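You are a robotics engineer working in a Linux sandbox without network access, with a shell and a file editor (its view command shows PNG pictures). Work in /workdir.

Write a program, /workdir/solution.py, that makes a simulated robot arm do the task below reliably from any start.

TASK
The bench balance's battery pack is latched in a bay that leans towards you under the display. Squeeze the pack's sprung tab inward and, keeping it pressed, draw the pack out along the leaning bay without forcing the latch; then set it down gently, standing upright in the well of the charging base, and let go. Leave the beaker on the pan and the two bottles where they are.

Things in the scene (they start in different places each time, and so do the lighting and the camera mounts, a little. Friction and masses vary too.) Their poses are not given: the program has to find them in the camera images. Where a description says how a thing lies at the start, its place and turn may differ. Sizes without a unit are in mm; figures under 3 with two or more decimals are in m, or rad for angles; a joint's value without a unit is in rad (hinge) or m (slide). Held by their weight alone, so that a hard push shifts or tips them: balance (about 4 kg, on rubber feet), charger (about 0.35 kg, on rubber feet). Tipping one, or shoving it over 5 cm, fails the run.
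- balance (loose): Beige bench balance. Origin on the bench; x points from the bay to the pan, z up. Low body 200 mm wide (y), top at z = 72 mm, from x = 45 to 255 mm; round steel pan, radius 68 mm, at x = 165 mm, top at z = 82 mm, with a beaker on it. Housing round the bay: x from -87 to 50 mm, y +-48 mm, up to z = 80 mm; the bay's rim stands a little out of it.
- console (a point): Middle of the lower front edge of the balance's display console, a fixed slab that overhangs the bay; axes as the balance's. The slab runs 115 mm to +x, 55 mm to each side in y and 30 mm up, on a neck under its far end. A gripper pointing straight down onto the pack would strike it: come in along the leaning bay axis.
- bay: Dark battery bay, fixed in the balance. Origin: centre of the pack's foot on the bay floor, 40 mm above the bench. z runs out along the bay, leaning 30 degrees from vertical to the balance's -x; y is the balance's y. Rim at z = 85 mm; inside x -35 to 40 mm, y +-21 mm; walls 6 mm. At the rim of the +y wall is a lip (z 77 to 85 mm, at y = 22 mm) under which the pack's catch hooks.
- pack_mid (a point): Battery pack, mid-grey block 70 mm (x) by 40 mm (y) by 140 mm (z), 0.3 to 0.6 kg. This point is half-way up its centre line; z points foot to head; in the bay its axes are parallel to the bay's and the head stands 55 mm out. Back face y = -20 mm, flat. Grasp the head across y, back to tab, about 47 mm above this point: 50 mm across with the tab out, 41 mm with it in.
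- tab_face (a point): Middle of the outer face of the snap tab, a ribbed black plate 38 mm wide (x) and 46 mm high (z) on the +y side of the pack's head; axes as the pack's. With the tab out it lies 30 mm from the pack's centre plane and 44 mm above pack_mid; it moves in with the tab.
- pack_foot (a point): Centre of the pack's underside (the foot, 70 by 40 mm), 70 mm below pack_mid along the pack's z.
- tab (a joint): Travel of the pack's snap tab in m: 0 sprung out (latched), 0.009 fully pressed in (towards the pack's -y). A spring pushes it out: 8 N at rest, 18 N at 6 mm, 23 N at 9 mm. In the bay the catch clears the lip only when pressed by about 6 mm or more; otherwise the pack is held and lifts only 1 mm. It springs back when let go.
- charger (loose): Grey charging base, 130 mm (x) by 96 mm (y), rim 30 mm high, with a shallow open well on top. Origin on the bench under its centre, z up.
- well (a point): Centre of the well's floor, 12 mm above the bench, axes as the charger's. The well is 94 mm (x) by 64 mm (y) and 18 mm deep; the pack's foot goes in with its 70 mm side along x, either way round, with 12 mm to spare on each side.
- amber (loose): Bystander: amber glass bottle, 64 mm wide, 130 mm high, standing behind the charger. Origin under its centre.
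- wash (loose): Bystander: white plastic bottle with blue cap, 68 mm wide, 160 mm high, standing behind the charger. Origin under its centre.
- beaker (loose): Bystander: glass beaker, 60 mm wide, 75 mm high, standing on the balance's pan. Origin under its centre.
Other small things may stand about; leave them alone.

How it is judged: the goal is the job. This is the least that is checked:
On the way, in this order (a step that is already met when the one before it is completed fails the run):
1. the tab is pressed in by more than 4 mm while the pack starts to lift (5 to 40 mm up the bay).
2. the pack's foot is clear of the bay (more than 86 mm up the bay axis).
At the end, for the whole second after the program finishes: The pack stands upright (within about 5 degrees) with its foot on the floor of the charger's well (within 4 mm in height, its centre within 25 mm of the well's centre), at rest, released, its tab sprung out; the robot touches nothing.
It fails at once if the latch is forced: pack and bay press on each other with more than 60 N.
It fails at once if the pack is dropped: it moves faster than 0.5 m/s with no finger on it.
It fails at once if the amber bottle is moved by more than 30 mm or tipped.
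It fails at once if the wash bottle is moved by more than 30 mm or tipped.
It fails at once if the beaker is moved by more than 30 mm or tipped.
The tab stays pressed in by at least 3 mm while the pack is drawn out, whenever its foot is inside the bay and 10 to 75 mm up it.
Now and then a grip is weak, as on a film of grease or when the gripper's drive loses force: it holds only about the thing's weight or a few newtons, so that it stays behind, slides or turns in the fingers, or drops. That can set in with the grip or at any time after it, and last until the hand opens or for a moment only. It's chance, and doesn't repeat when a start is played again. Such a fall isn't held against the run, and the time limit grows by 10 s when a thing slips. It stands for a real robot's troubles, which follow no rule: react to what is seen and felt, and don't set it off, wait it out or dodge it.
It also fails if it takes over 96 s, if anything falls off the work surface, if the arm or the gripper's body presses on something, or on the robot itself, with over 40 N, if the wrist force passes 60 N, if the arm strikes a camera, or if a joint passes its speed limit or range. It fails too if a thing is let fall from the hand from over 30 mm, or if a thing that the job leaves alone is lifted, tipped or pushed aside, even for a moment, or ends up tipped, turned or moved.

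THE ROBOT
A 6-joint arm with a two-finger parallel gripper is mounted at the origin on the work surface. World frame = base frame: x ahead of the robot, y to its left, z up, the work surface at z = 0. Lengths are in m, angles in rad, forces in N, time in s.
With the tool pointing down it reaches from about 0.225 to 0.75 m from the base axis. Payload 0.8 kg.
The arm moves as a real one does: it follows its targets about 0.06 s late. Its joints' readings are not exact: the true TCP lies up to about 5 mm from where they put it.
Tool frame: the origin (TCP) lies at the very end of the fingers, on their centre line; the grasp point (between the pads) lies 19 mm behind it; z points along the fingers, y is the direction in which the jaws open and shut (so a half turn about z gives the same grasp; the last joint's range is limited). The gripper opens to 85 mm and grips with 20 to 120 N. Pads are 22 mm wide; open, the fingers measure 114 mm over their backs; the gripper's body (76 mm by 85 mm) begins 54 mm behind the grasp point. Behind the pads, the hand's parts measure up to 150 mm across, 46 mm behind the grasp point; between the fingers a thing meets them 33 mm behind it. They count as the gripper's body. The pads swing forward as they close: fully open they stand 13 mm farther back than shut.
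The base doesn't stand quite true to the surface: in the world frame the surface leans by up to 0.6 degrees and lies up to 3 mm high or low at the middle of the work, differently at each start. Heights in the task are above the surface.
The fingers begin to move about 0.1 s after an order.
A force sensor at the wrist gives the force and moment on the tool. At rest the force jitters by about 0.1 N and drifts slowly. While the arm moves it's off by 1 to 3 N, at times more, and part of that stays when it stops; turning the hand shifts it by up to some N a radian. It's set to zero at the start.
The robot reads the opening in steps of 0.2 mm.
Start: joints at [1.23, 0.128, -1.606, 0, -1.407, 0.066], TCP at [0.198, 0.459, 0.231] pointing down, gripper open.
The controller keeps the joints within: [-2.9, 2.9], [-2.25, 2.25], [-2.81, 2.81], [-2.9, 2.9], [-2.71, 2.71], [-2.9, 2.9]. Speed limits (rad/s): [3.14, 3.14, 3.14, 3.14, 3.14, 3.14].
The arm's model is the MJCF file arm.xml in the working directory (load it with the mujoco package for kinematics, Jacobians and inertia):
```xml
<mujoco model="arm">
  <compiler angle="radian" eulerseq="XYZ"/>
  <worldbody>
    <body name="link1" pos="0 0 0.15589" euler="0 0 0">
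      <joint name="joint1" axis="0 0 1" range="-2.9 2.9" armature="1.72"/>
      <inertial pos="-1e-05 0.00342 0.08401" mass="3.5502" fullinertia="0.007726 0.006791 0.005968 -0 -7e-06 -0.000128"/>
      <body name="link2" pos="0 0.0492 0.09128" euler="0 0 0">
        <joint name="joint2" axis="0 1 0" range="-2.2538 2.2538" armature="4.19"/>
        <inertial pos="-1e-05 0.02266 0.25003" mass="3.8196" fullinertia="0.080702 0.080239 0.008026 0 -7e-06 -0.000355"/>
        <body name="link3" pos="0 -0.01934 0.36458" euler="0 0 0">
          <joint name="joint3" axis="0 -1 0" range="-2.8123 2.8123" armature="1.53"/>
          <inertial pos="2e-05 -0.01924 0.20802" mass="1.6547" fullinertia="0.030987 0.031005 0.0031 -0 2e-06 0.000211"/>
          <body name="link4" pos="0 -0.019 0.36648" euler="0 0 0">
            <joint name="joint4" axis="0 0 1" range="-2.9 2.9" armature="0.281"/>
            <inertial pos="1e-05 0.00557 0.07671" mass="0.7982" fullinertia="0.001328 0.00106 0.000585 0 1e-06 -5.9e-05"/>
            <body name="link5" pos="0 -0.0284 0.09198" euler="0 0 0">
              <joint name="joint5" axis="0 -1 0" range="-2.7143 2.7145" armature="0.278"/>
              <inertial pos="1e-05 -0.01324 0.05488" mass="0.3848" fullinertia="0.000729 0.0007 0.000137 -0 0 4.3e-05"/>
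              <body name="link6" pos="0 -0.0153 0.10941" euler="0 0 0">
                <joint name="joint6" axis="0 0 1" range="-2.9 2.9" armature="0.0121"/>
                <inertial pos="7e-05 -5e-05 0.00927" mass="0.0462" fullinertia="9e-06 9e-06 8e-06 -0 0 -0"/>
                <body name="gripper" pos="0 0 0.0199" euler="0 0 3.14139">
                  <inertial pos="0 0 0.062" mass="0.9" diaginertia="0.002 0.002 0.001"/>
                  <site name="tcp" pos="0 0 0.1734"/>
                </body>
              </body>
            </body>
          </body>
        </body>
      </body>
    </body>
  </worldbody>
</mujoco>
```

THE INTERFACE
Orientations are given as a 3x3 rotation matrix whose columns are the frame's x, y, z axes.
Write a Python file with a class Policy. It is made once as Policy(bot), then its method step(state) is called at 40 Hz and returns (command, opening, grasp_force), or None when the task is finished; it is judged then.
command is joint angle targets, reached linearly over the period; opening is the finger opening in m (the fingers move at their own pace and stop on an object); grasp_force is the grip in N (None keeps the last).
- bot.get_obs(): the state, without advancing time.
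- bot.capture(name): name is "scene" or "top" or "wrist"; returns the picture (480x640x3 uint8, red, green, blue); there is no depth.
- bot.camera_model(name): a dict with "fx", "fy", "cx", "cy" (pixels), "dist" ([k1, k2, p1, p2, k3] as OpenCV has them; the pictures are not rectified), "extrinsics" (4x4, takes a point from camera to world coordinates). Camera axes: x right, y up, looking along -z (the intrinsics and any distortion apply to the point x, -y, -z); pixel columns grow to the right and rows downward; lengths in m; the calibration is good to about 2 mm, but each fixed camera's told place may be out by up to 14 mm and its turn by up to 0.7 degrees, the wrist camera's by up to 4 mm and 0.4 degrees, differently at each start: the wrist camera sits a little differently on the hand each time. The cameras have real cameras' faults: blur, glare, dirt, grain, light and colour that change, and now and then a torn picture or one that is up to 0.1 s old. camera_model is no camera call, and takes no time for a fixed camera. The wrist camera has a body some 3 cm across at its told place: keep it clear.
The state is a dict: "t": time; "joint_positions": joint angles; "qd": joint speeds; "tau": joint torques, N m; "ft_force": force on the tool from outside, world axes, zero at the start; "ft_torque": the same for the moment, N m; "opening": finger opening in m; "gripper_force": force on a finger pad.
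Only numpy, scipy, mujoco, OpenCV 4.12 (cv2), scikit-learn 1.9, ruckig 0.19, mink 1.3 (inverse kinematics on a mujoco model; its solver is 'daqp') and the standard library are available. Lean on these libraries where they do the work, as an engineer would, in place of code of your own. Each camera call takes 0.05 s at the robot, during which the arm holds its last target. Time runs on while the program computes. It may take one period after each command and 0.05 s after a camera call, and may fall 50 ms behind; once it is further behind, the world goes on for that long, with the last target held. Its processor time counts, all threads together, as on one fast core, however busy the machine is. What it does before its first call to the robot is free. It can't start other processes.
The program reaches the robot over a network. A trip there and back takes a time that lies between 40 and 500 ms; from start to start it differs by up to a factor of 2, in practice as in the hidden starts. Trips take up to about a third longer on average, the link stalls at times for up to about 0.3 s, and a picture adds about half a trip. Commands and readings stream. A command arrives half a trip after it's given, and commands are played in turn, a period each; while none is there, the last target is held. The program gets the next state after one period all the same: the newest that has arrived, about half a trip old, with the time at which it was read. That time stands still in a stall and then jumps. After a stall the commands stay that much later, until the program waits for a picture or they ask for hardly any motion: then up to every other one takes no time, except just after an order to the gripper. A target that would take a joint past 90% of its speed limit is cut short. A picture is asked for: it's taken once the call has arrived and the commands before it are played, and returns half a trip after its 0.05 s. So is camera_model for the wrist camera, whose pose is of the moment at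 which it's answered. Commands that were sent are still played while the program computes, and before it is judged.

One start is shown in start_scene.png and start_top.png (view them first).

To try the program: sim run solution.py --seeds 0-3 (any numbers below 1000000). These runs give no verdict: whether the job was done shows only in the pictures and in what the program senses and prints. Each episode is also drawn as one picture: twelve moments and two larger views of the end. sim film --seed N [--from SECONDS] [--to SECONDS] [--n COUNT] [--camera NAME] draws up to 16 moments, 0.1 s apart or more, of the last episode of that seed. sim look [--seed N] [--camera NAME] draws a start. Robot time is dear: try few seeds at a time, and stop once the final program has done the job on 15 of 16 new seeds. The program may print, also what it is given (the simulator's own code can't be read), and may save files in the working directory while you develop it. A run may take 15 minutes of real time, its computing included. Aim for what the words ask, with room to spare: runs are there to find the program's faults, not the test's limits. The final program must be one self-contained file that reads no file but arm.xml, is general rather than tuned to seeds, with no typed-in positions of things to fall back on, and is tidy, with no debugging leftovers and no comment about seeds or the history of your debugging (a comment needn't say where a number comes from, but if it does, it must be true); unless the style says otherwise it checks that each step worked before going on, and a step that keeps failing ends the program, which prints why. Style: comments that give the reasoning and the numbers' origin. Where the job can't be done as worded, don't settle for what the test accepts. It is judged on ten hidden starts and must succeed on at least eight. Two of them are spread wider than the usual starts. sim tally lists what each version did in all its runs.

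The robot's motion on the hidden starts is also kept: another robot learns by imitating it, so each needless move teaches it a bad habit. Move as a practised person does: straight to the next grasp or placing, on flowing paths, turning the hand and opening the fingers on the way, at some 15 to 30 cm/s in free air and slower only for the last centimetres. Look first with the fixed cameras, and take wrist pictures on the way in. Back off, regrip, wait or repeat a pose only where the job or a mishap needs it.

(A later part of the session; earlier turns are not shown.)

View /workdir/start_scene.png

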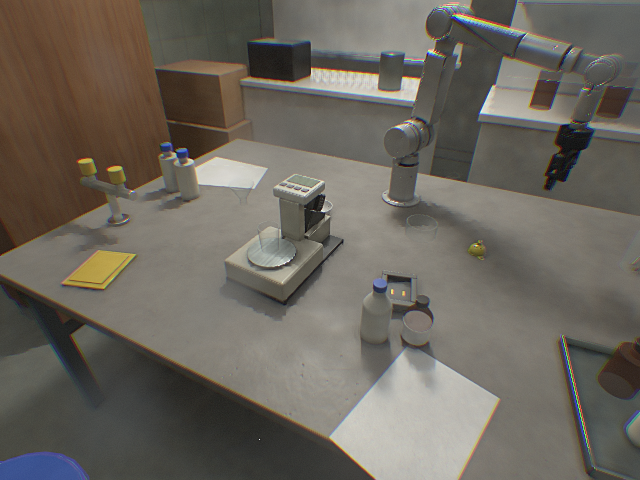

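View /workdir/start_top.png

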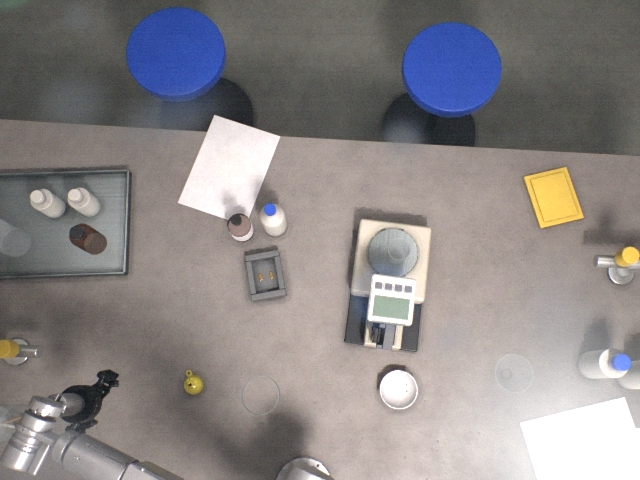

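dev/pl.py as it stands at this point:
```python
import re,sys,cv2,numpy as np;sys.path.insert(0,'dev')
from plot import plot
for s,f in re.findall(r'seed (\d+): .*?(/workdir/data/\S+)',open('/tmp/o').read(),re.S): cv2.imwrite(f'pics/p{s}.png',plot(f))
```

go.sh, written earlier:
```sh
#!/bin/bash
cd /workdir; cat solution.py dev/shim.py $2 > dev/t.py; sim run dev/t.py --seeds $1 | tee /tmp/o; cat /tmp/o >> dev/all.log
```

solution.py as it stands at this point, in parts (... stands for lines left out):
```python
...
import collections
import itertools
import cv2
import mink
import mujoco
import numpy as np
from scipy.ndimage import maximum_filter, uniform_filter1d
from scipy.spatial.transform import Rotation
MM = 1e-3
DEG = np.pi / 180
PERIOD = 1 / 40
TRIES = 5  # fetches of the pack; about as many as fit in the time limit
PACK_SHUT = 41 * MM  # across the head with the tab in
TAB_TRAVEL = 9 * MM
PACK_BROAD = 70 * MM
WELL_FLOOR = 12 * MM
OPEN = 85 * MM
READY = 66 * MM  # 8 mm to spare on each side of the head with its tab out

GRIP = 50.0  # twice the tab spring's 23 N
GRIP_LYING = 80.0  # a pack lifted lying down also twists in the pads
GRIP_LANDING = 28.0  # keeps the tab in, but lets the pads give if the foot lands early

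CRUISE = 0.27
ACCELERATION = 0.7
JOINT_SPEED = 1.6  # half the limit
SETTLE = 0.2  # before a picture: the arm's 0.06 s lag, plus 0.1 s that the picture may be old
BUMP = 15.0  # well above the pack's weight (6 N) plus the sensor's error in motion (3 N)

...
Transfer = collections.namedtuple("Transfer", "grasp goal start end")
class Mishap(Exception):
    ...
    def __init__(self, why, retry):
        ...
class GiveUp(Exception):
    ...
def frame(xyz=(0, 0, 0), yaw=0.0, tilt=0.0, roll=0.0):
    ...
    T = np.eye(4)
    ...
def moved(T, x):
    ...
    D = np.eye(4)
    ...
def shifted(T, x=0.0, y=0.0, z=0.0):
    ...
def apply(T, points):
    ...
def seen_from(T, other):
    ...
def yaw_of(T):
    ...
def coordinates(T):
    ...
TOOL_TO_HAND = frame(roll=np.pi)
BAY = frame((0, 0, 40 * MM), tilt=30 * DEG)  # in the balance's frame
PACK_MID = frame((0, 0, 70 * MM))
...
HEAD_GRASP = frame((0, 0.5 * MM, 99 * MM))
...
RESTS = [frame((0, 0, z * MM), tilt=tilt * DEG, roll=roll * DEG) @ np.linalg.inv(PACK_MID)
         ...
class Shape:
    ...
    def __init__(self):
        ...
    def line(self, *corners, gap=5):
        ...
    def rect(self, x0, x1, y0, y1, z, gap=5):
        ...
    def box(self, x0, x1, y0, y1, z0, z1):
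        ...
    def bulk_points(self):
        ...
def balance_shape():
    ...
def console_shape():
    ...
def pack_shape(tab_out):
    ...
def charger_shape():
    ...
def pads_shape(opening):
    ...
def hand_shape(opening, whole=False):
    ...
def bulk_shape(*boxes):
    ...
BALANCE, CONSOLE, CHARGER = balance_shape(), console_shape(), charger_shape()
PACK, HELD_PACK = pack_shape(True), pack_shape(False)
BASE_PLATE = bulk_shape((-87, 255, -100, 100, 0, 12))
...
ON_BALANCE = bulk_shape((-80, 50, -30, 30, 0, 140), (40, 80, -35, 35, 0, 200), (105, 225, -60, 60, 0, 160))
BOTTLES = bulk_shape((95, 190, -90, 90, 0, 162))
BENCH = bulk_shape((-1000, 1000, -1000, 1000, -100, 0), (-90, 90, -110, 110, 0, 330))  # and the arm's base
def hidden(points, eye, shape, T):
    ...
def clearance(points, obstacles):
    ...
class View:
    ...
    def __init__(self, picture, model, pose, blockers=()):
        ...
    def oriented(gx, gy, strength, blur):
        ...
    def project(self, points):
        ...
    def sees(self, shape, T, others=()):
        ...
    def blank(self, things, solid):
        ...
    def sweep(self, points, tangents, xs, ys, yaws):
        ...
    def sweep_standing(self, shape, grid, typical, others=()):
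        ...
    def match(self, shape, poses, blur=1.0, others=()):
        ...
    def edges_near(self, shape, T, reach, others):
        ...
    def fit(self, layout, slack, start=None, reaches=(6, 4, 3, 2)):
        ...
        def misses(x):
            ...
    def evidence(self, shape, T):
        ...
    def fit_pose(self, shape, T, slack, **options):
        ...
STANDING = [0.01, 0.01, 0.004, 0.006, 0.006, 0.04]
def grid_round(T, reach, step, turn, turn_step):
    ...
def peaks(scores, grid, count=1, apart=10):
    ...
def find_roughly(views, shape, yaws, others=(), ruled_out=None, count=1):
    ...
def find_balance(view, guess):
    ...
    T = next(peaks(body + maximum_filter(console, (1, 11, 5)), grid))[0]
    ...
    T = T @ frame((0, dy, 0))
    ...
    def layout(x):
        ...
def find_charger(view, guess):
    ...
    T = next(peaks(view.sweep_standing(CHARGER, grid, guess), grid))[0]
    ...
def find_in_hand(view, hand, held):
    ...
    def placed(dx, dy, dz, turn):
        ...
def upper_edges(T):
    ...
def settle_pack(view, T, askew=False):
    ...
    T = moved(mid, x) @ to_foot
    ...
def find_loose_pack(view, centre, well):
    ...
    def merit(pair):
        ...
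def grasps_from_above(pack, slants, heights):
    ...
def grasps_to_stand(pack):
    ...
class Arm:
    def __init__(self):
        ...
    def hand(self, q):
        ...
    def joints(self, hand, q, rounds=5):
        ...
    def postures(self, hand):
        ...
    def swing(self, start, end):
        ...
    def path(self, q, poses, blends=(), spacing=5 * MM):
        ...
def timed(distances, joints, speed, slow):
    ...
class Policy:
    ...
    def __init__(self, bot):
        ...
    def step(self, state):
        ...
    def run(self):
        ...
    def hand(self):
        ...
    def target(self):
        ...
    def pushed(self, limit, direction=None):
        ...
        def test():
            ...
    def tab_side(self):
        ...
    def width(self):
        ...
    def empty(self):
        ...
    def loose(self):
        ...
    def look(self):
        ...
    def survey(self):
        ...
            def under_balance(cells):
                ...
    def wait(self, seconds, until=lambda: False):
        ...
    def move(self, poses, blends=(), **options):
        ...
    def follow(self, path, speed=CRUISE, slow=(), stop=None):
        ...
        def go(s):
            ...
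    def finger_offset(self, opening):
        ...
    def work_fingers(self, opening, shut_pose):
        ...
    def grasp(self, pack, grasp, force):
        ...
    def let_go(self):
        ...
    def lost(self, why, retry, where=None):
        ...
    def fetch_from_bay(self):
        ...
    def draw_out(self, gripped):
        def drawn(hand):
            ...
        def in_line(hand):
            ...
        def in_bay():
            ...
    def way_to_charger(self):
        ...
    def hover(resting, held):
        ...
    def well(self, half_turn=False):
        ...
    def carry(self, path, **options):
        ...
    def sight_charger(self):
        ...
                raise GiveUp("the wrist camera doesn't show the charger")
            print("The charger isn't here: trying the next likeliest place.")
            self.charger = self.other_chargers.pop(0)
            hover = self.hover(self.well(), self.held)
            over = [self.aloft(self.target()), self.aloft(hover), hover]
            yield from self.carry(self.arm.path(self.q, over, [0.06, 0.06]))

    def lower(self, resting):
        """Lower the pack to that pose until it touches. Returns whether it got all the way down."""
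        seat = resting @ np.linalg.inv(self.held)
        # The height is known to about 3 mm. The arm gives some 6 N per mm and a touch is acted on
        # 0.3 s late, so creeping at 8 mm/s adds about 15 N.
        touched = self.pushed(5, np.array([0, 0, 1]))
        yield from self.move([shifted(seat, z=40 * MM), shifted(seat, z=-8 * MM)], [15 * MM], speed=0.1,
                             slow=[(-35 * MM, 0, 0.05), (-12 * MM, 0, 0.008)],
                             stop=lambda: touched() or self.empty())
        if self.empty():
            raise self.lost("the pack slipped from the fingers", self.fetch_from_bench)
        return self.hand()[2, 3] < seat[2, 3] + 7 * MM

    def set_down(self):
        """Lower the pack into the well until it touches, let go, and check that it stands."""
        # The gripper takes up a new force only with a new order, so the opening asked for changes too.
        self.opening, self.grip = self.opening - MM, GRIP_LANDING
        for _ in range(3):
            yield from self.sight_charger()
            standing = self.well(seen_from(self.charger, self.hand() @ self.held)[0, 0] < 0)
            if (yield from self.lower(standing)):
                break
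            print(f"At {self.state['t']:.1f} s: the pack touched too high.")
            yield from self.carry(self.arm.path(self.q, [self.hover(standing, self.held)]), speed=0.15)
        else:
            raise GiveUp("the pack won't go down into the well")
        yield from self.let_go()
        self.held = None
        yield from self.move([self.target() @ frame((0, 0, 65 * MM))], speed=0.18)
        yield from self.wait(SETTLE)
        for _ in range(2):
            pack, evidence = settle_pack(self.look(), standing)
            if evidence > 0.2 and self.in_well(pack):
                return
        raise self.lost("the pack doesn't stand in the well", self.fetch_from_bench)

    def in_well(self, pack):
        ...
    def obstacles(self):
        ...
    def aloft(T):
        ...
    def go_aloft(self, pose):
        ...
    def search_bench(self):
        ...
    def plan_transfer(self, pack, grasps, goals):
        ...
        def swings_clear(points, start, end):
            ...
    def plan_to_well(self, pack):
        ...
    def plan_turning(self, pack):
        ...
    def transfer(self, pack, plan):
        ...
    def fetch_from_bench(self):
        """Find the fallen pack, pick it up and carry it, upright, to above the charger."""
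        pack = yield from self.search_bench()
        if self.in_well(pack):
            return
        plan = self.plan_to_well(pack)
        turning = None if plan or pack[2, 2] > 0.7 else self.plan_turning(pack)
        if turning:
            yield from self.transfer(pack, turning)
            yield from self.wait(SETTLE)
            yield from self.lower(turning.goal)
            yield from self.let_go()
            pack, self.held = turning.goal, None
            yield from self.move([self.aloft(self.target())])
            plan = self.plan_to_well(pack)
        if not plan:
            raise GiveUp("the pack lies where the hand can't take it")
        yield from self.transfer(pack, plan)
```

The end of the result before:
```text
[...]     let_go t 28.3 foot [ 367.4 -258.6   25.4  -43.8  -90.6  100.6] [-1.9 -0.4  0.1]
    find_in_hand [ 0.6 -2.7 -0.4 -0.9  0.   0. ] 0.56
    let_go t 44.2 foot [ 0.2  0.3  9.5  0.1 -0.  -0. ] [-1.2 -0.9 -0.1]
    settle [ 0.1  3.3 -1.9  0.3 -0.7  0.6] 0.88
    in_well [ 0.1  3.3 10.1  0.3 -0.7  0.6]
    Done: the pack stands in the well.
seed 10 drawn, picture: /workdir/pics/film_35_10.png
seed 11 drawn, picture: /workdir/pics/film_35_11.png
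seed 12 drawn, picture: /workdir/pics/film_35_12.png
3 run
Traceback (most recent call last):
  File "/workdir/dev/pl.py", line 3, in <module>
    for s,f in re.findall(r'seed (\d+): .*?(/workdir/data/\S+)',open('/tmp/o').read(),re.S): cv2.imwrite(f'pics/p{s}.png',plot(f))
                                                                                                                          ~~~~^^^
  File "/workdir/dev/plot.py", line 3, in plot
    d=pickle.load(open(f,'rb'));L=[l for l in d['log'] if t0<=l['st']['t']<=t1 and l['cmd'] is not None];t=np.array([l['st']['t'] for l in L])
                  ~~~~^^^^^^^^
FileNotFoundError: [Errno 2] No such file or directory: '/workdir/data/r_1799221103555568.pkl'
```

```bash
cd /workdir; sim film --seed 10 --from 22 --to 27.9 --n 8 --camera wrist;  sim film --seed 10 --from 24 --to 27.9 --n 4 --camera scene
```

View /workdir/pics/film_35_10.png

```text
picture: /workdir/pics/part_0_10.png
picture: /workdir/pics/part_1_10.png
```

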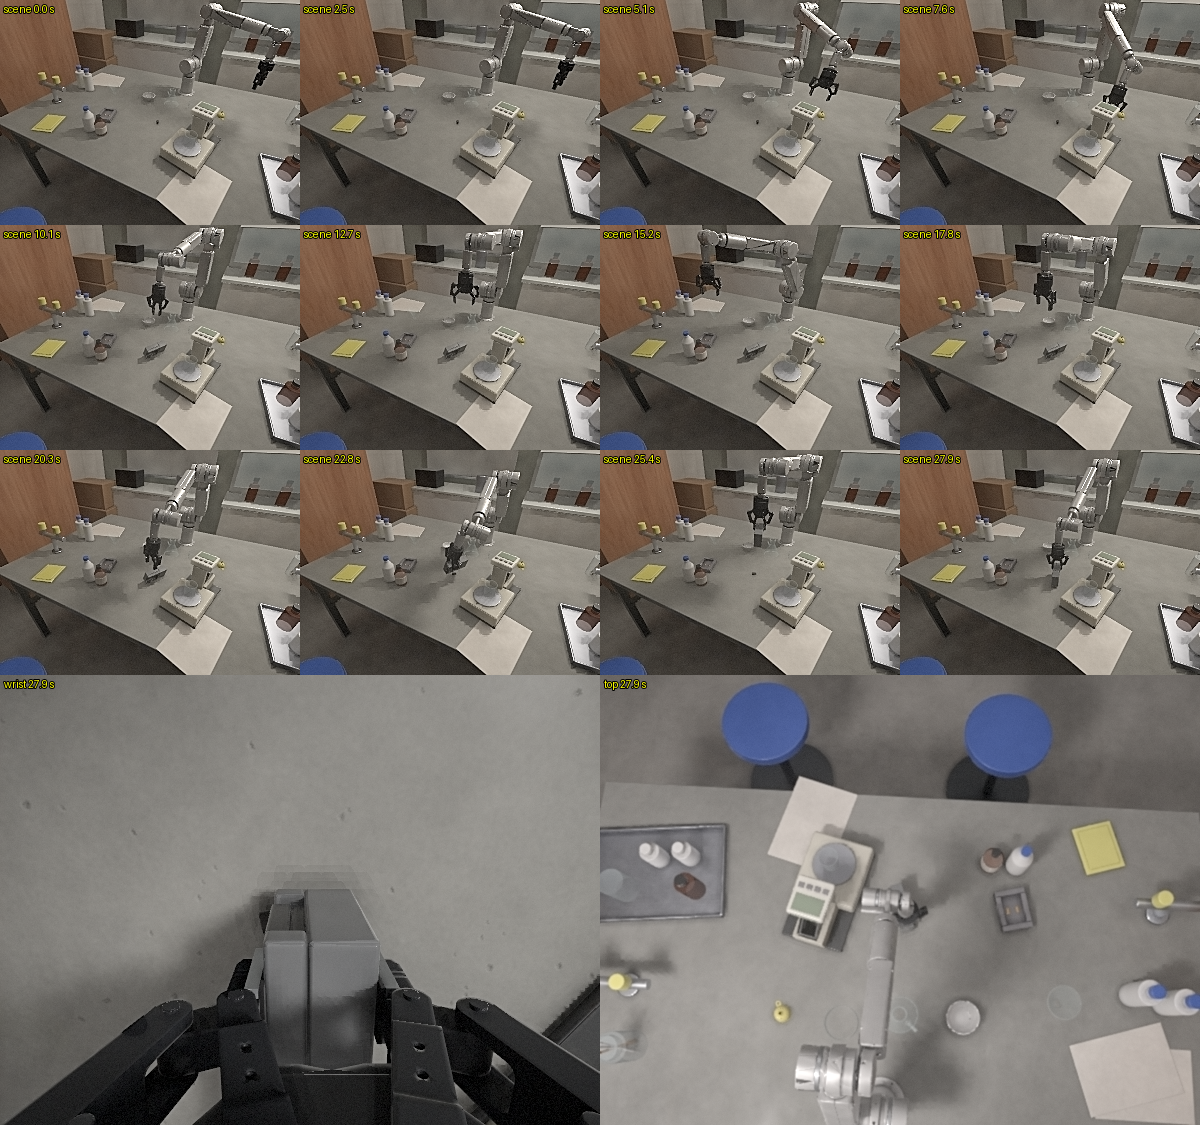

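```bash
cd /workdir; python dev/plot.py data/r_1799221103606576.pkl pics/a.png 18
```

View /workdir/pics/a.png

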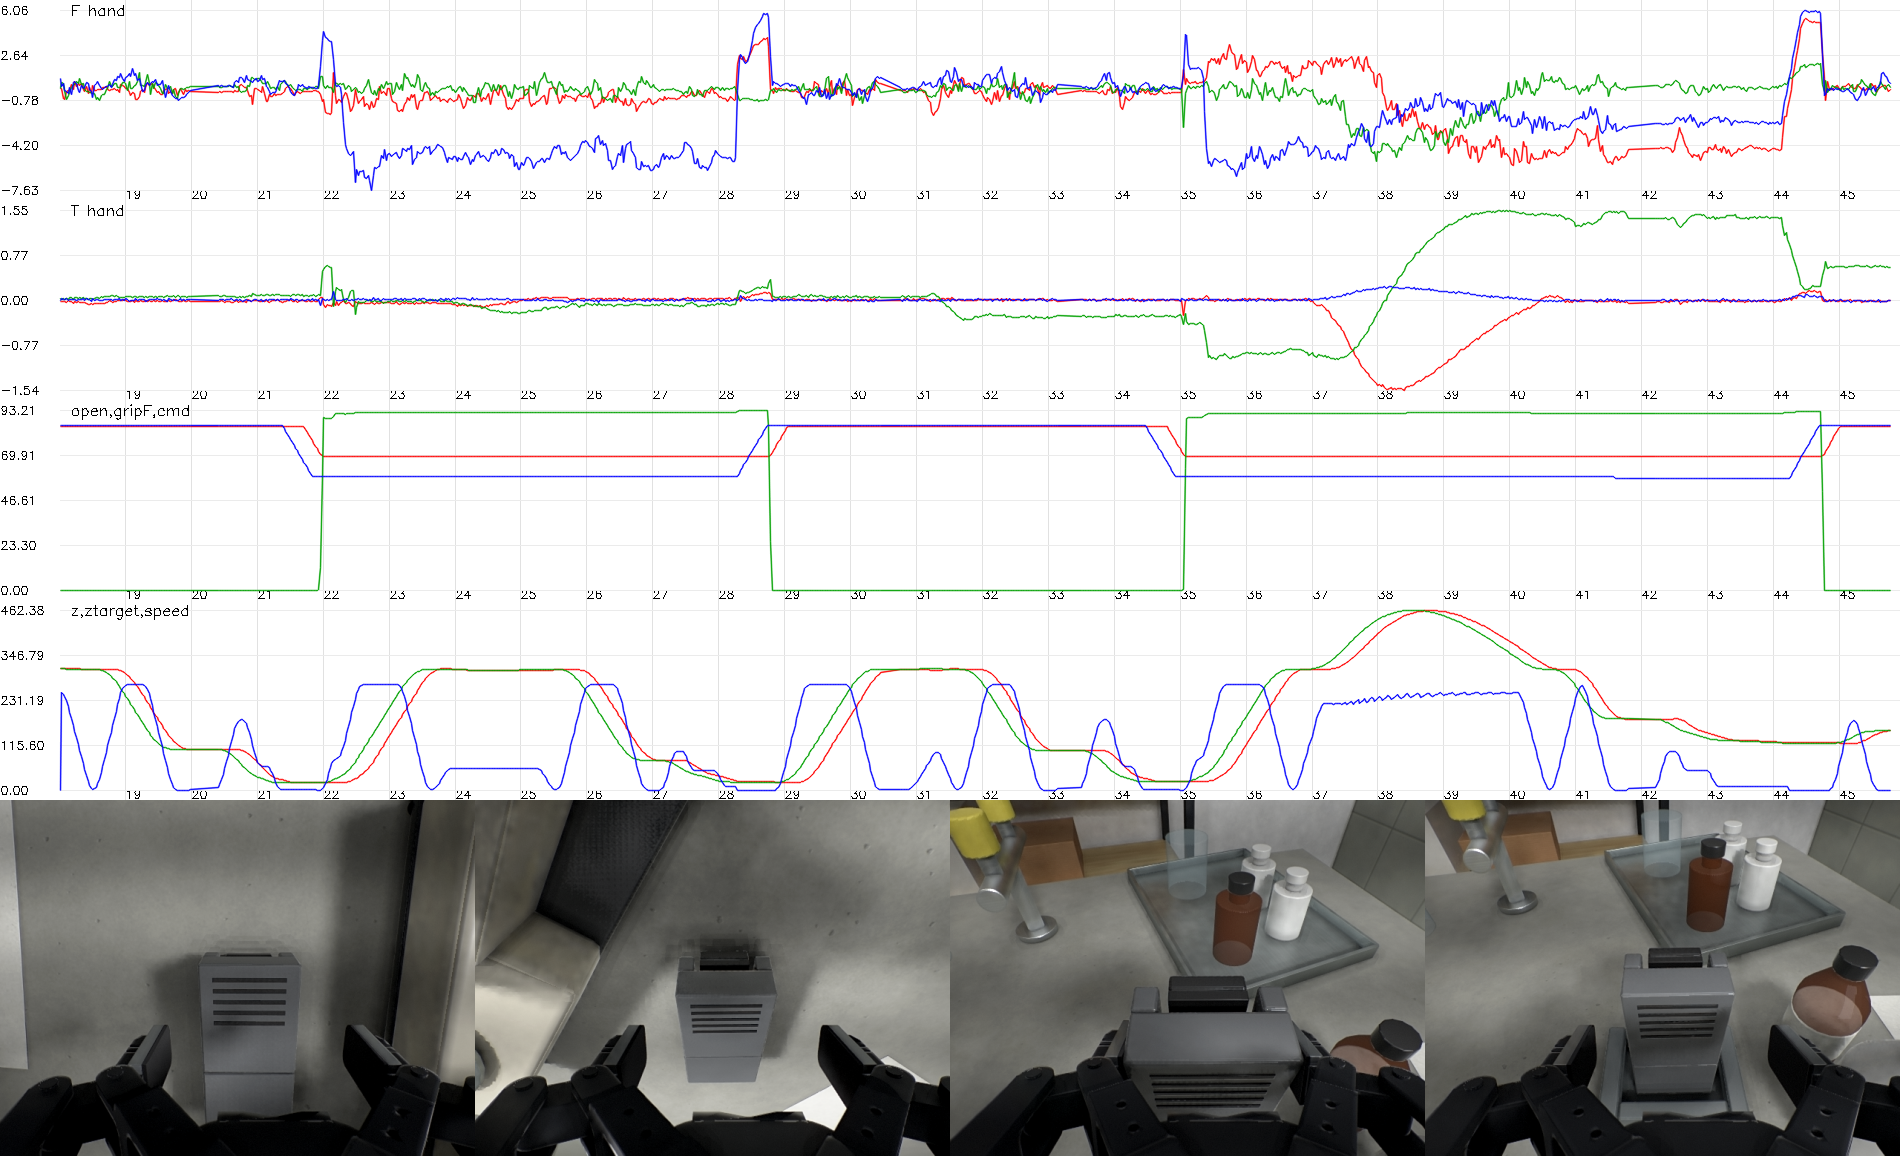

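```bash
cd /workdir; python - <<'E'
s=open('solution.py').read()
def rep(a,b):
    global s
    assert s.count(a)==1,a
    s=s.replace(a,b)
rep("GRIP_LANDING = 28.0  # keeps the tab in, but lets the pads give if the foot lands early\n","")
rep("""        # The gripper takes up a new force only with a new order, so the opening asked for changes too.
        self.opening, self.grip = self.opening - MM, GRIP_LANDING
""","")
rep('''    def lower(self, resting):
        """Lower the pack to that pose until it touches. Returns whether it got all the way down."""''','''    def lower(self, resting, last_speed):
        """Lower the pack to that pose until it touches, at last_speed for the last 3 cm.
        Returns whether it got all the way down."""''')
rep('''        # The height is known to about 3 mm. The arm gives some 6 N per mm and a touch is acted on
        # 0.3 s late, so creeping at 8 mm/s adds about 15 N.''','''        # The height is known to about 3 mm, so it creeps from 4 mm above. The arm gives up to 6 N per
        # mm and a touch is acted on some 0.3 s late: at 8 mm/s that adds about 15 N.''')
rep('''speed=0.1,
                             slow=[(-35 * MM, 0, 0.05), (-12''','''speed=0.12,
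                             slow=[(-36 * MM, 0, last_speed), (-12''')
rep("self.lower(standing)","self.lower(standing, 0.035)")
rep('''            yield from self.lower(turning.goal)
            yield from self.let_go()
''','''            flat = yield from self.lower(turning.goal, 0.02)  # slowly: something small may lie there
            yield from self.let_go()
            if not flat:
                raise self.lost("the pack came to lie on something", self.fetch_from_bench)
''')
open('solution.py','w').write(s)
E
for m in "weak 13-14" "stay 15-16" "slide 17-18" "hover 19-20"; do set -- $m; echo "== $1"; dev/go.sh $2 dev/i_$1.py | grep -v drawn; python dev/pl.py; done
```

```text
== weak
seed 13: ran (24.78 s, 1.08 s of it while the program computed)
  peaks (forces smoothed over 0.04 s; joint_speed as a share of its limit): {'wrist_N': 24.23, 'joint_speed': 0.31}
  printed:
    /workdir/data/r_1799221208244574.pkl
    find_balance [ -2.4 -15.5   0.8  -0.2  -0.2  -0.3] [-0.2  0.6 -0.2 -0.   0.  -0. ] 0.96 0.86
    INJECT 8.3333
    let_go t 11.6 foot [ 201.7 -394.8   55.8    2.6  -30.1   10.4] [-11.8   7.6  13.4]
    At 12.5 s: the pack jammed or its tab came out.
    find_balance [-0.   0.2  0.4  0.1 -0.1  0.5] [ 0.  -1.2 19.5 -0.   0.   0. ] 0.9 0.74
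    find_in_hand [-0.6  1.  -0.5 -0.   0.3 -0. ] 0.63
    find_charger [-0.3  0.  -1.9 -0.   0.   0.6] 0.82
    let_go t 21.1 foot [ 0.1 -0.  16.8 -0.  -0.   0. ] [-1.  -0.5  9.3]
    settle [ 0.8 -0.8  3.1 -0.3 -0.5  0.5] 0.75
    in_well [ 0.8 -0.8 15.1 -0.3 -0.5  0.5]
    Done: the pack stands in the well.
seed 14: ran (28.11 s, 5.47 s of it while the program computed)
  peaks (forces smoothed over 0.04 s; joint_speed as a share of its limit): {'wrist_N': 21.33, 'joint_speed': 0.37}
  printed:
    /workdir/data/r_1799221208334100.pkl
    find_balance [ -8.2 -14.8   1.   -0.4   0.1  -0.1] [ 1.4  0.3  0.2 -0.   0.   0. ] 0.87 0.58
    INJECT 7.9083
    let_go t 10.6 foot [ -32.7 -517.6   57.7    0.8  -29.9    4.1] [-11.9   7.2  14.6]
    At 11.4 s: the pack jammed or its tab came out.
    find_balance [-0.6  0.2 -1.4  0.  -0.3  0.1] [ 0.1 -0.2 -0.2 -0.   0.  -0. ] 0.92 0.39
    At 12.7 s: the pack isn't in the bay.
    find_loose_pack [ 399.4 -231.    36.3] [-0.5 -9.9  1.3] 0.44
    find_charger [21.  -7.2 -0.5 -0.  -0.  -1.8] 0.63
    find_loose_pack [520.3 305.3   0.8] [ 0.   0.5 10. ] 0.22
    find_loose_pack [ 639.4 -116.1    0.9] [ 0.1  0.3 10. ] 0.21
    find_loose_pack [ 619.6 -259.9   31.2] [10.  -0.7  0.5] 0.02
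    in_well [-183.4 -520.3   36.7  -64.8   60.8  -65.3]
    Giving up: the pack lies where the hand can't take it.
2 run
== stay
seed 15: stopped at 8.56 s: the force at the wrist passed 60 N (8.56 s, 1.02 s of it while the program computed)
  peaks (forces smoothed over 0.04 s; joint_speed as a share of its limit): {'wrist_N': 60.88, 'joint_speed': 0.34}
  printed:
    /workdir/data/r_1799221256573269.pkl
    find_balance [ 7.3 -5.3  1.   0.6 -0.1 -0.4] [ 0.5 -0.2  0.8 -0.   0.  -0. ] 0.9 0.5
    INJECT 7.0
    let_go t 8.3 foot [  7.3 664.7  72.2  -3.  -30.1 -13.3] [-11.8  -0.8  17.8]
seed 16: ran (24.82 s, 1.1 s of it while the program computed)
  peaks (forces smoothed over 0.04 s; joint_speed as a share of its limit): {'wrist_N': 50.92, 'joint_speed': 0.32}
  printed:
    /workdir/data/r_1799221256584191.pkl
    find_balance [-1.8 -8.3  4.5 -0.6 -0.1 -0.6] [ 0.1 -0.1  0.6 -0.   0.  -0. ] 0.91 0.84
    INJECT 8.1833
    let_go t 9.4 foot [-224.3 -581.1   65.6   -5.6  -29.8  -18.6] [-11.1   4.8  20.7]
    At 10.1 s: the pack jammed or its tab came out.
    find_balance [-0.3  0.4 -0.2  0.1 -0.   0.1] [ 0.1 -0.6  0.3  0.  -0.  -0. ] 0.98 0.73
    find_in_hand [ 0.1  0.8 -0.3  0.  -0.1  0. ] 0.6
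    find_charger [ 5.6 13.1  1.5  0.   0.   0.5] 0.55
    At 18.6 s: the pack touched too high.
    find_in_hand [0.1 0.  0.2 0.  0.1 0. ] 0.59
    At 20.7 s: the pack touched too high.
    find_in_hand [ 0.  0. -0. -0. -0.  0.] 0.6
    At 22.7 s: the pack touched too high.
    Giving up: the pack won't go down into the well.
2 run
== slide
seed 17: ran (17.07 s, 0.92 s of it while the program computed)
  peaks (forces smoothed over 0.04 s; joint_speed as a share of its limit): {'wrist_N': 11.6, 'joint_speed': 0.37}
  printed:
    /workdir/data/r_1799221292218507.pkl
    find_balance [10.4 -7.1  4.4  0.3 -0.6 -0.7] [-0.3  0.5 -0.2  0.  -0.   0. ] 0.87 0.79
    INJECT 8.15
    find_in_hand [-0.5  0.6 -0.2  0.  -0.2  0. ] 0.59
    find_charger [-2.8 -0.  -1.5  0.   0.  -0.8] 0.54
    let_go t 13.4 foot [ 0.2 -0.3 12.5 -0.  -0.  -0. ] [-0.8  0.3  1. ]
    settle [ 2.5 -2.5 -1.3  0.  -1.   0.2] 0.72
    in_well [ 2.5 -2.5 10.7  0.  -1.   0.2]
    Done: the pack stands in the well.
seed 18: ran (15.72 s, 0.88 s of it while the program computed)
  peaks (forces smoothed over 0.04 s; joint_speed as a share of its limit): {'wrist_N': 8.48, 'joint_speed': 0.29}
  printed:
    /workdir/data/r_1799221292122574.pkl
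    find_balance [ -6.9 -17.1   0.2   0.1  -0.2  -0.2] [ 0.4 -0.6 -0.9 -0.  -0.   0. ] 0.78 0.61
    INJECT 8.3
    find_in_hand [ 1.7  0.8 -0.7  0.  -0.7 -0. ] 0.53
    find_charger [-4.7 19.1  0.8 -0.   0.   1.7] 0.82
    let_go t 12.4 foot [ 0.4  0.2 13.2  0.  -0.1 -0. ] [-1.1 -0.3  0.6]
    settle [ 2.3 -0.6 -0.8 -0.  -1.4 -0.5] 0.63
    in_well [ 2.3 -0.6 11.2 -0.  -1.4 -0.5]
    Done: the pack stands in the well.
2 run
== hover
seed 19: stopped at 12.35 s: the force at the wrist passed 60 N (12.35 s, 0.87 s of it while the program computed)
  peaks (forces smoothed over 0.04 s; joint_speed as a share of its limit): {'wrist_N': 60.24, 'joint_speed': 0.29}
  printed:
    /workdir/data/r_1799221319171233.pkl
    find_balance [  1.2 -14.6   1.    0.2  -0.2  -0.1] [ 0.6  0.   0.2  0.  -0.  -0. ] 0.83 0.61
    find_in_hand [ 0.7  0.7 -3.1  0.  -0.9  0. ] 0.52
    find_charger [ 3.5 -0.5 -3.3  0.   0.  -0.4] 0.62
    INJECT 11.1667
    At 12.1 s: the pack touched too high.
    Giving up: the pack ran into something.
seed 20: ran (18.16 s, 0.81 s of it while the program computed)
  peaks (forces smoothed over 0.04 s; joint_speed as a share of its limit): {'wrist_N': 20.02, 'joint_speed': 0.37}
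  printed:
    /workdir/data/r_1799221319250683.pkl
    find_balance [ 3.8  1.2  1.5 -0.5 -0.4  1.3] [-0.1 -0.2  0.4 -0.  -0.   0. ] 0.95 0.75
    find_in_hand [-0.1  0.6 -1.3 -0.   0.1  0. ] 0.59
    find_charger [ 1.6  5.1 -1.2 -0.  -0.  -0.4] 0.77
    INJECT 11.025
    At 11.8 s: the pack touched too high.
    find_in_hand [-42.5   0.7  -7.2   0.   18.1   0. ] 0.47
    At 14.0 s: the pack touched too high.
    find_in_hand [ 6.2  0.3  0.5 -0.  -2.5 -0. ] 0.44
    At 16.1 s: the pack touched too high.
    Giving up: the pack won't go down into the well.
2 run
Traceback (most recent call last):
  File "/workdir/dev/pl.py", line 3, in <module>
    for s,f in re.findall(r'seed (\d+): .*?(/workdir/data/\S+)',open('/tmp/o').read(),re.S): cv2.imwrite(f'pics/p{s}.png',plot(f))
                                                                                                                          ~~~~^^^
  File "/workdir/dev/plot.py", line 3, in plot
    d=pickle.load(open(f,'rb'));L=[l for l in d['log'] if t0<=l['st']['t']<=t1 and l['cmd'] is not None];t=np.array([l['st']['t'] for l in L])
                  ~~~~^^^^^^^^
FileNotFoundError: [Errno 2] No such file or directory: '/workdir/data/r_1799221256573269.pkl'
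```

```bash
cd /workdir; python dev/plot.py data/r_1799221256584191.pkl pics/a.png 15;python dev/plot.py data/r_1799221319250683.pkl pics/b.png 10
```

View /workdir/pics/a.png

View /workdir/pics/b.png

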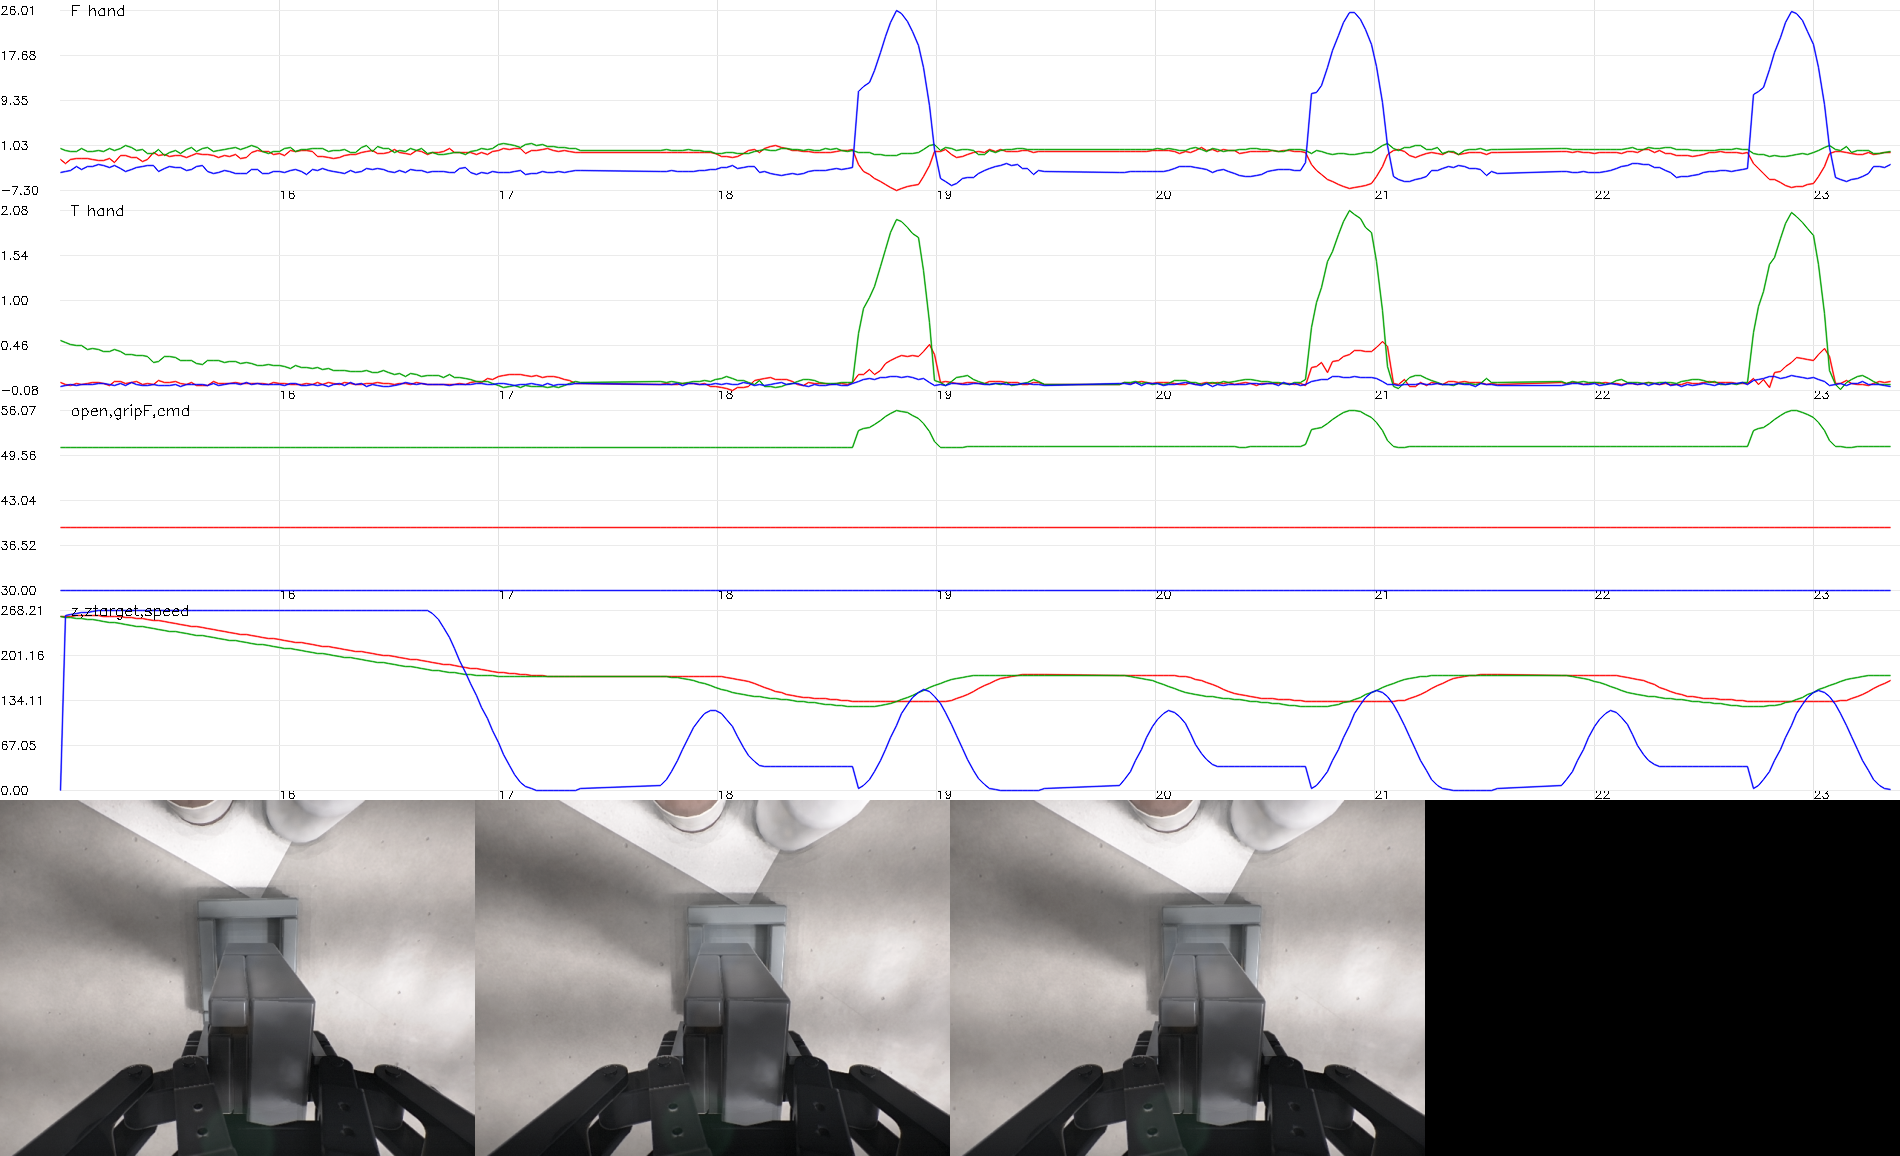

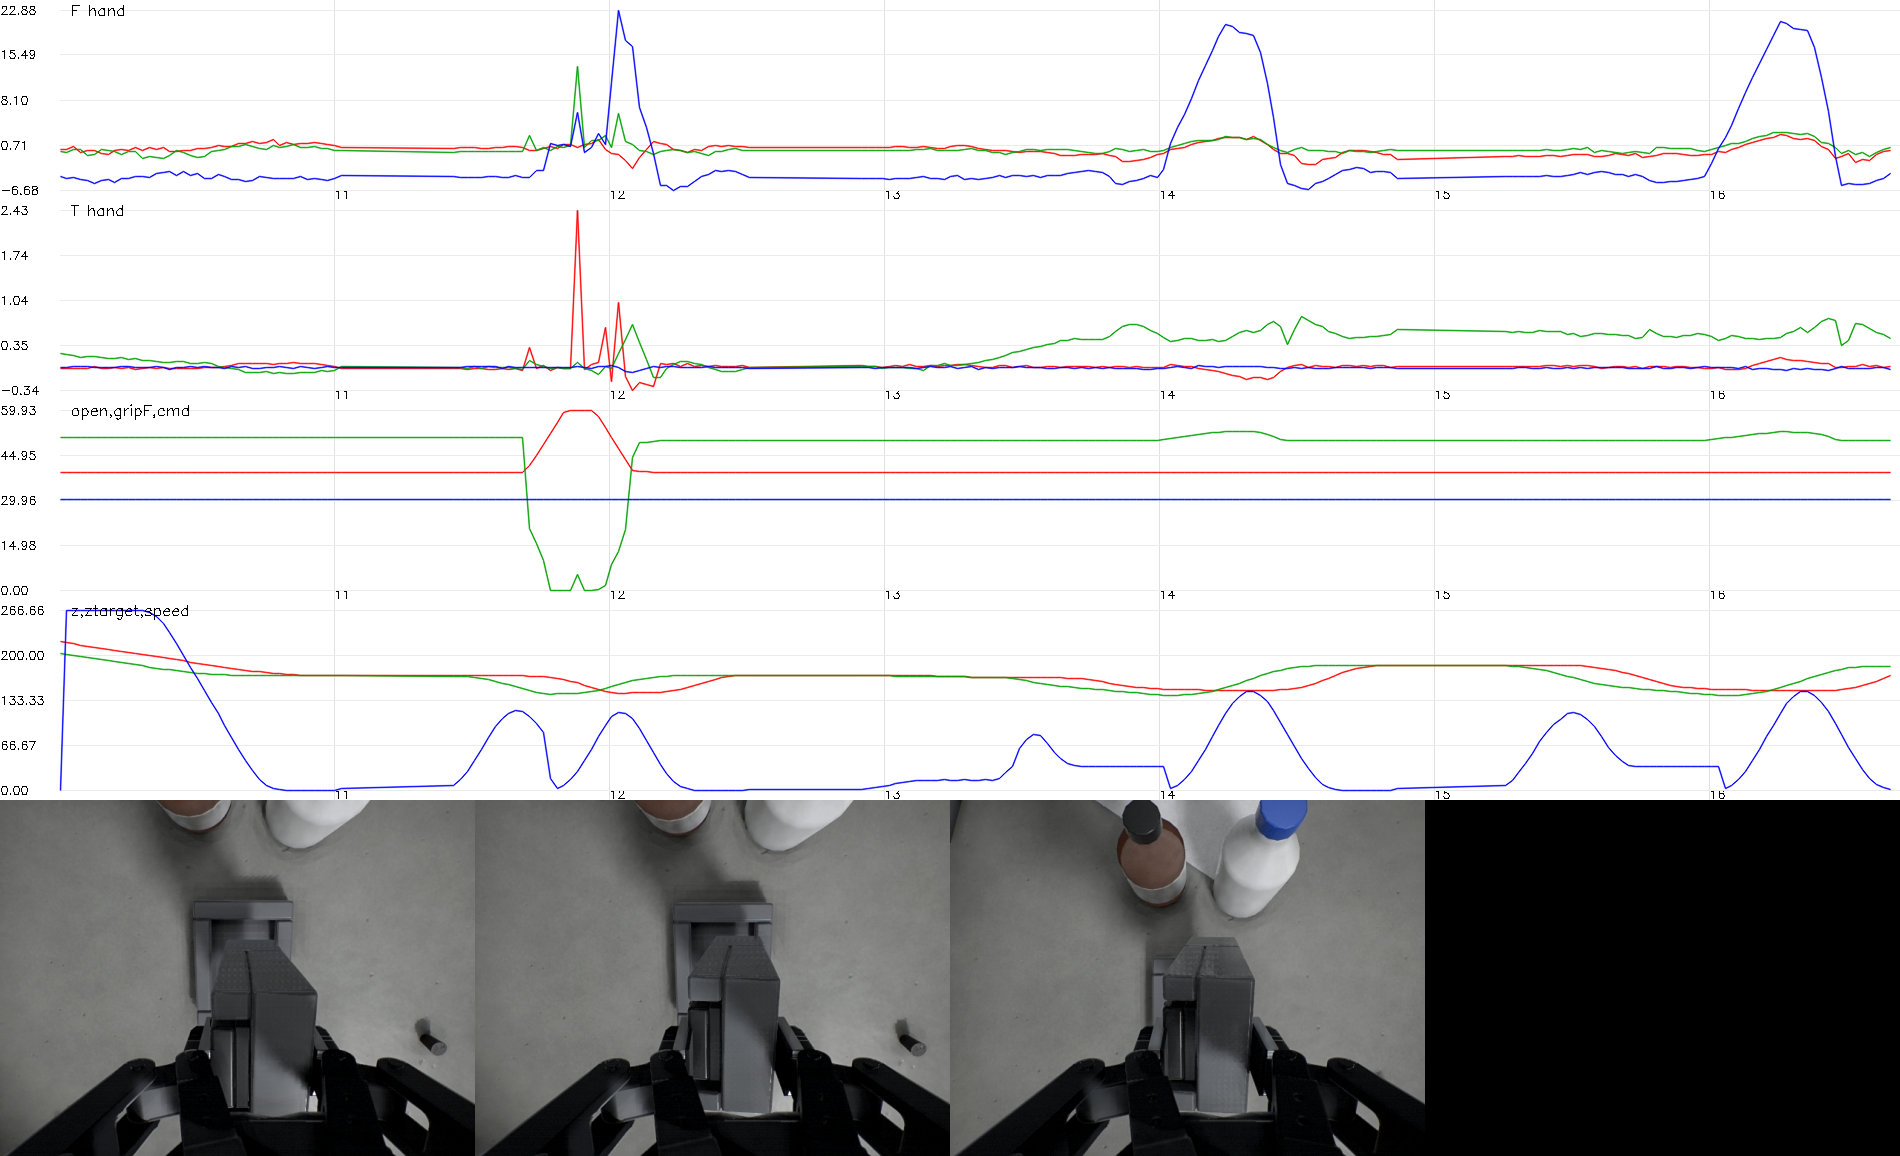

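```bash
cd /workdir; cat > dev/ev6.py <<'E'
import sys;sys.path.insert(0,'.')
from solution import *
import pickle,glob,time
np.set_printoptions(precision=2,suppress=True,linewidth=200)
arm=Arm()
ims=[]
for f in sorted(glob.glob('data/p_*.pkl')):
    d=pickle.load(open(f,'rb'));l=d['log'][5];v=View(l['img'],l['m'],l['m']['extrinsics']);T,s=find_charger(v,frame((*d['C'][:2],0),d['C'][2]))
    g=np.arange(-.04,.04,.0002);X,Y=np.meshgrid(-g,-g,indexing='ij');u=v.project(apply(T,np.stack([X,Y,X*0+.0125],-1))).astype(np.float32)
    K=np.array([[l['m']['fx'],0,l['m']['cx']],[0,l['m']['fy'],l['m']['cy']],[0,0,1]]);im=cv2.remap(cv2.undistort(l['img'],K,l['m']['dist']),u,None,cv2.INTER_CUBIC).astype(int);c=im[...,0]-im[...,2];m=c>c.max()/2
    print(s,[(X[m&(Y*k>0)].min()*1e3,X[m&(Y*k>0)].max()*1e3,Y[m&(Y*k>0)].min()*1e3,Y[m&(Y*k>0)].max()*1e3) for k in(1,-1)])
d=pickle.load(open('data/r_1799221319250683.pkl','rb'));p=d['pics'][5];H=arm.hand(p['st']['joint_positions'])
v=View(p['img'],d['models']['wrist'],H@d['mount'],[(hand_shape(p['st']['opening']),H)]);held=np.linalg.inv(HEAD_GRASP)
def placed(dx,dy,dz,turn): return H@frame((dx,dy,dz+.019),tilt=turn)@frame((0,0,-.019))@held
for turn in np.arange(-21,25,3):
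    G=[(dx*MM,0,dz*MM,turn*DEG) for dx in range(-12,13,2) for dz in range(2,-44,-2)];sc=v.match(HELD_PACK,[placed(*g) for g in G],3.);g=np.array(G[sc.argmax()])
    x,sh=v.fit(lambda x:[(HELD_PACK,placed(*(g+x)))],[.003,.002,.003,.03]);T=placed(*(g+x))
    print(turn,g[:3]*1e3,round(sc.max(),2),(g+x)*[1e3,1e3,1e3,1/DEG],round(sh[0],2),v.match(HELD_PACK,[T]),round(v.evidence(HELD_PACK,T),2))
    if turn in(0,18,-12):
      im=cv2.resize(cv2.cvtColor((v.gray*20).clip(0,255).astype(np.uint8),cv2.COLOR_GRAY2BGR),None,fx=2,fy=2)
      for u in v.project(apply(T,HELD_PACK.points[v.sees(HELD_PACK,T)])): cv2.circle(im,tuple(np.rint(u*2+.5).astype(int)),2,(0,0,255),-1)
      ims.append(im[250:900,450:950])
cv2.imwrite('pics/a.png',np.hstack(ims))
E
python dev/ev6.py
```

View /workdir/pics/a.png

```text
0.6714285714285714 [(np.float64(-10.599999999999692), np.float64(9.200000000000188), np.float64(9.200000000000188), np.float64(16.800000000000143)), (np.float64(-10.599999999999692), np.float64(9.000000000000188), np.float64(-20.79999999999963), np.float64(-12.399999999999682))]
0.5785714285714286 [(np.float64(-9.999999999999696), np.float64(9.600000000000184), np.float64(10.20000000000018), np.float64(17.800000000000136)), (np.float64(-9.5999999999997), np.float64(9.600000000000184), np.float64(-19.79999999999964), np.float64(-12.399999999999682))]
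0.7142857142857143 [(np.float64(-7.999999999999709), np.float64(11.400000000000174), np.float64(11.200000000000175), np.float64(18.60000000000013)), (np.float64(-7.999999999999709), np.float64(11.200000000000175), np.float64(-18.599999999999646), np.float64(-11.599999999999687))]
-21 [ -8.   0. -16.] 0.22 [ -7.03   1.23 -14.2  -21.  ] 0.63 [0.48] 0.1
-18 [ -6.   0. -18.] 0.21 [ -6.26   1.02 -15.37 -17.82] 0.47 [0.52] 0.09
-15 [ -8.   0. -22.] 0.31 [ -7.03   0.35 -20.69 -15.46] 0.65 [0.48] 0.26
-12 [-12.   0. -20.] 0.16 [ -9.1    0.83 -16.74 -13.28] 0.41 [0.35] 0.04
-9 [ -4.   0. -20.] 0.13 [ -2.49   0.87 -18.59  -7.09] 0.42 [0.32] 0.05
-6 [ -2.   0. -18.] 0.16 [ -2.31   0.88 -18.42  -6.72] 0.45 [0.34] 0.07
-3 [ -2.   0. -22.] 0.17 [ -1.29   0.58 -21.33  -2.74] 0.45 [0.33] 0.05
0 [  2.   0. -16.] 0.19 [  0.94   0.94 -19.78   0.36] 0.45 [0.38] 0.1
3 [  2.   0. -22.] 0.21 [  2.43   0.68 -20.1    3.42] 0.48 [0.4] 0.1
6 [  2.   0. -26.] 0.22 [  2.21   0.55 -24.15   5.43] 0.48 [0.37] 0.12
9 [  2.   0. -32.] 0.16 [  2.66   0.04 -28.36   9.06] 0.4 [0.3] 0.02
12 [  4.   0. -32.] 0.18 [  5.59   0.8  -26.26  12.79] 0.4 [0.33] 0.02
15 [  2.   0. -40.] 0.14 [  3.44  -0.28 -38.68  14.  ] 0.4 [0.26] -0.01
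18 [ -8.   0. -36.] 0.11 [ -6.58   0.06 -30.47  17.85] 0.35 [0.22] -0.09
21 [-12.   0.   2.] 0.1 [-10.68   1.03   3.95  20.93] 0.31 [0.23] -0.07
24 [-12.   0.   2.] 0.1 [-12.31   0.91   2.89  23.28] 0.33 [0.21] -0.1
```

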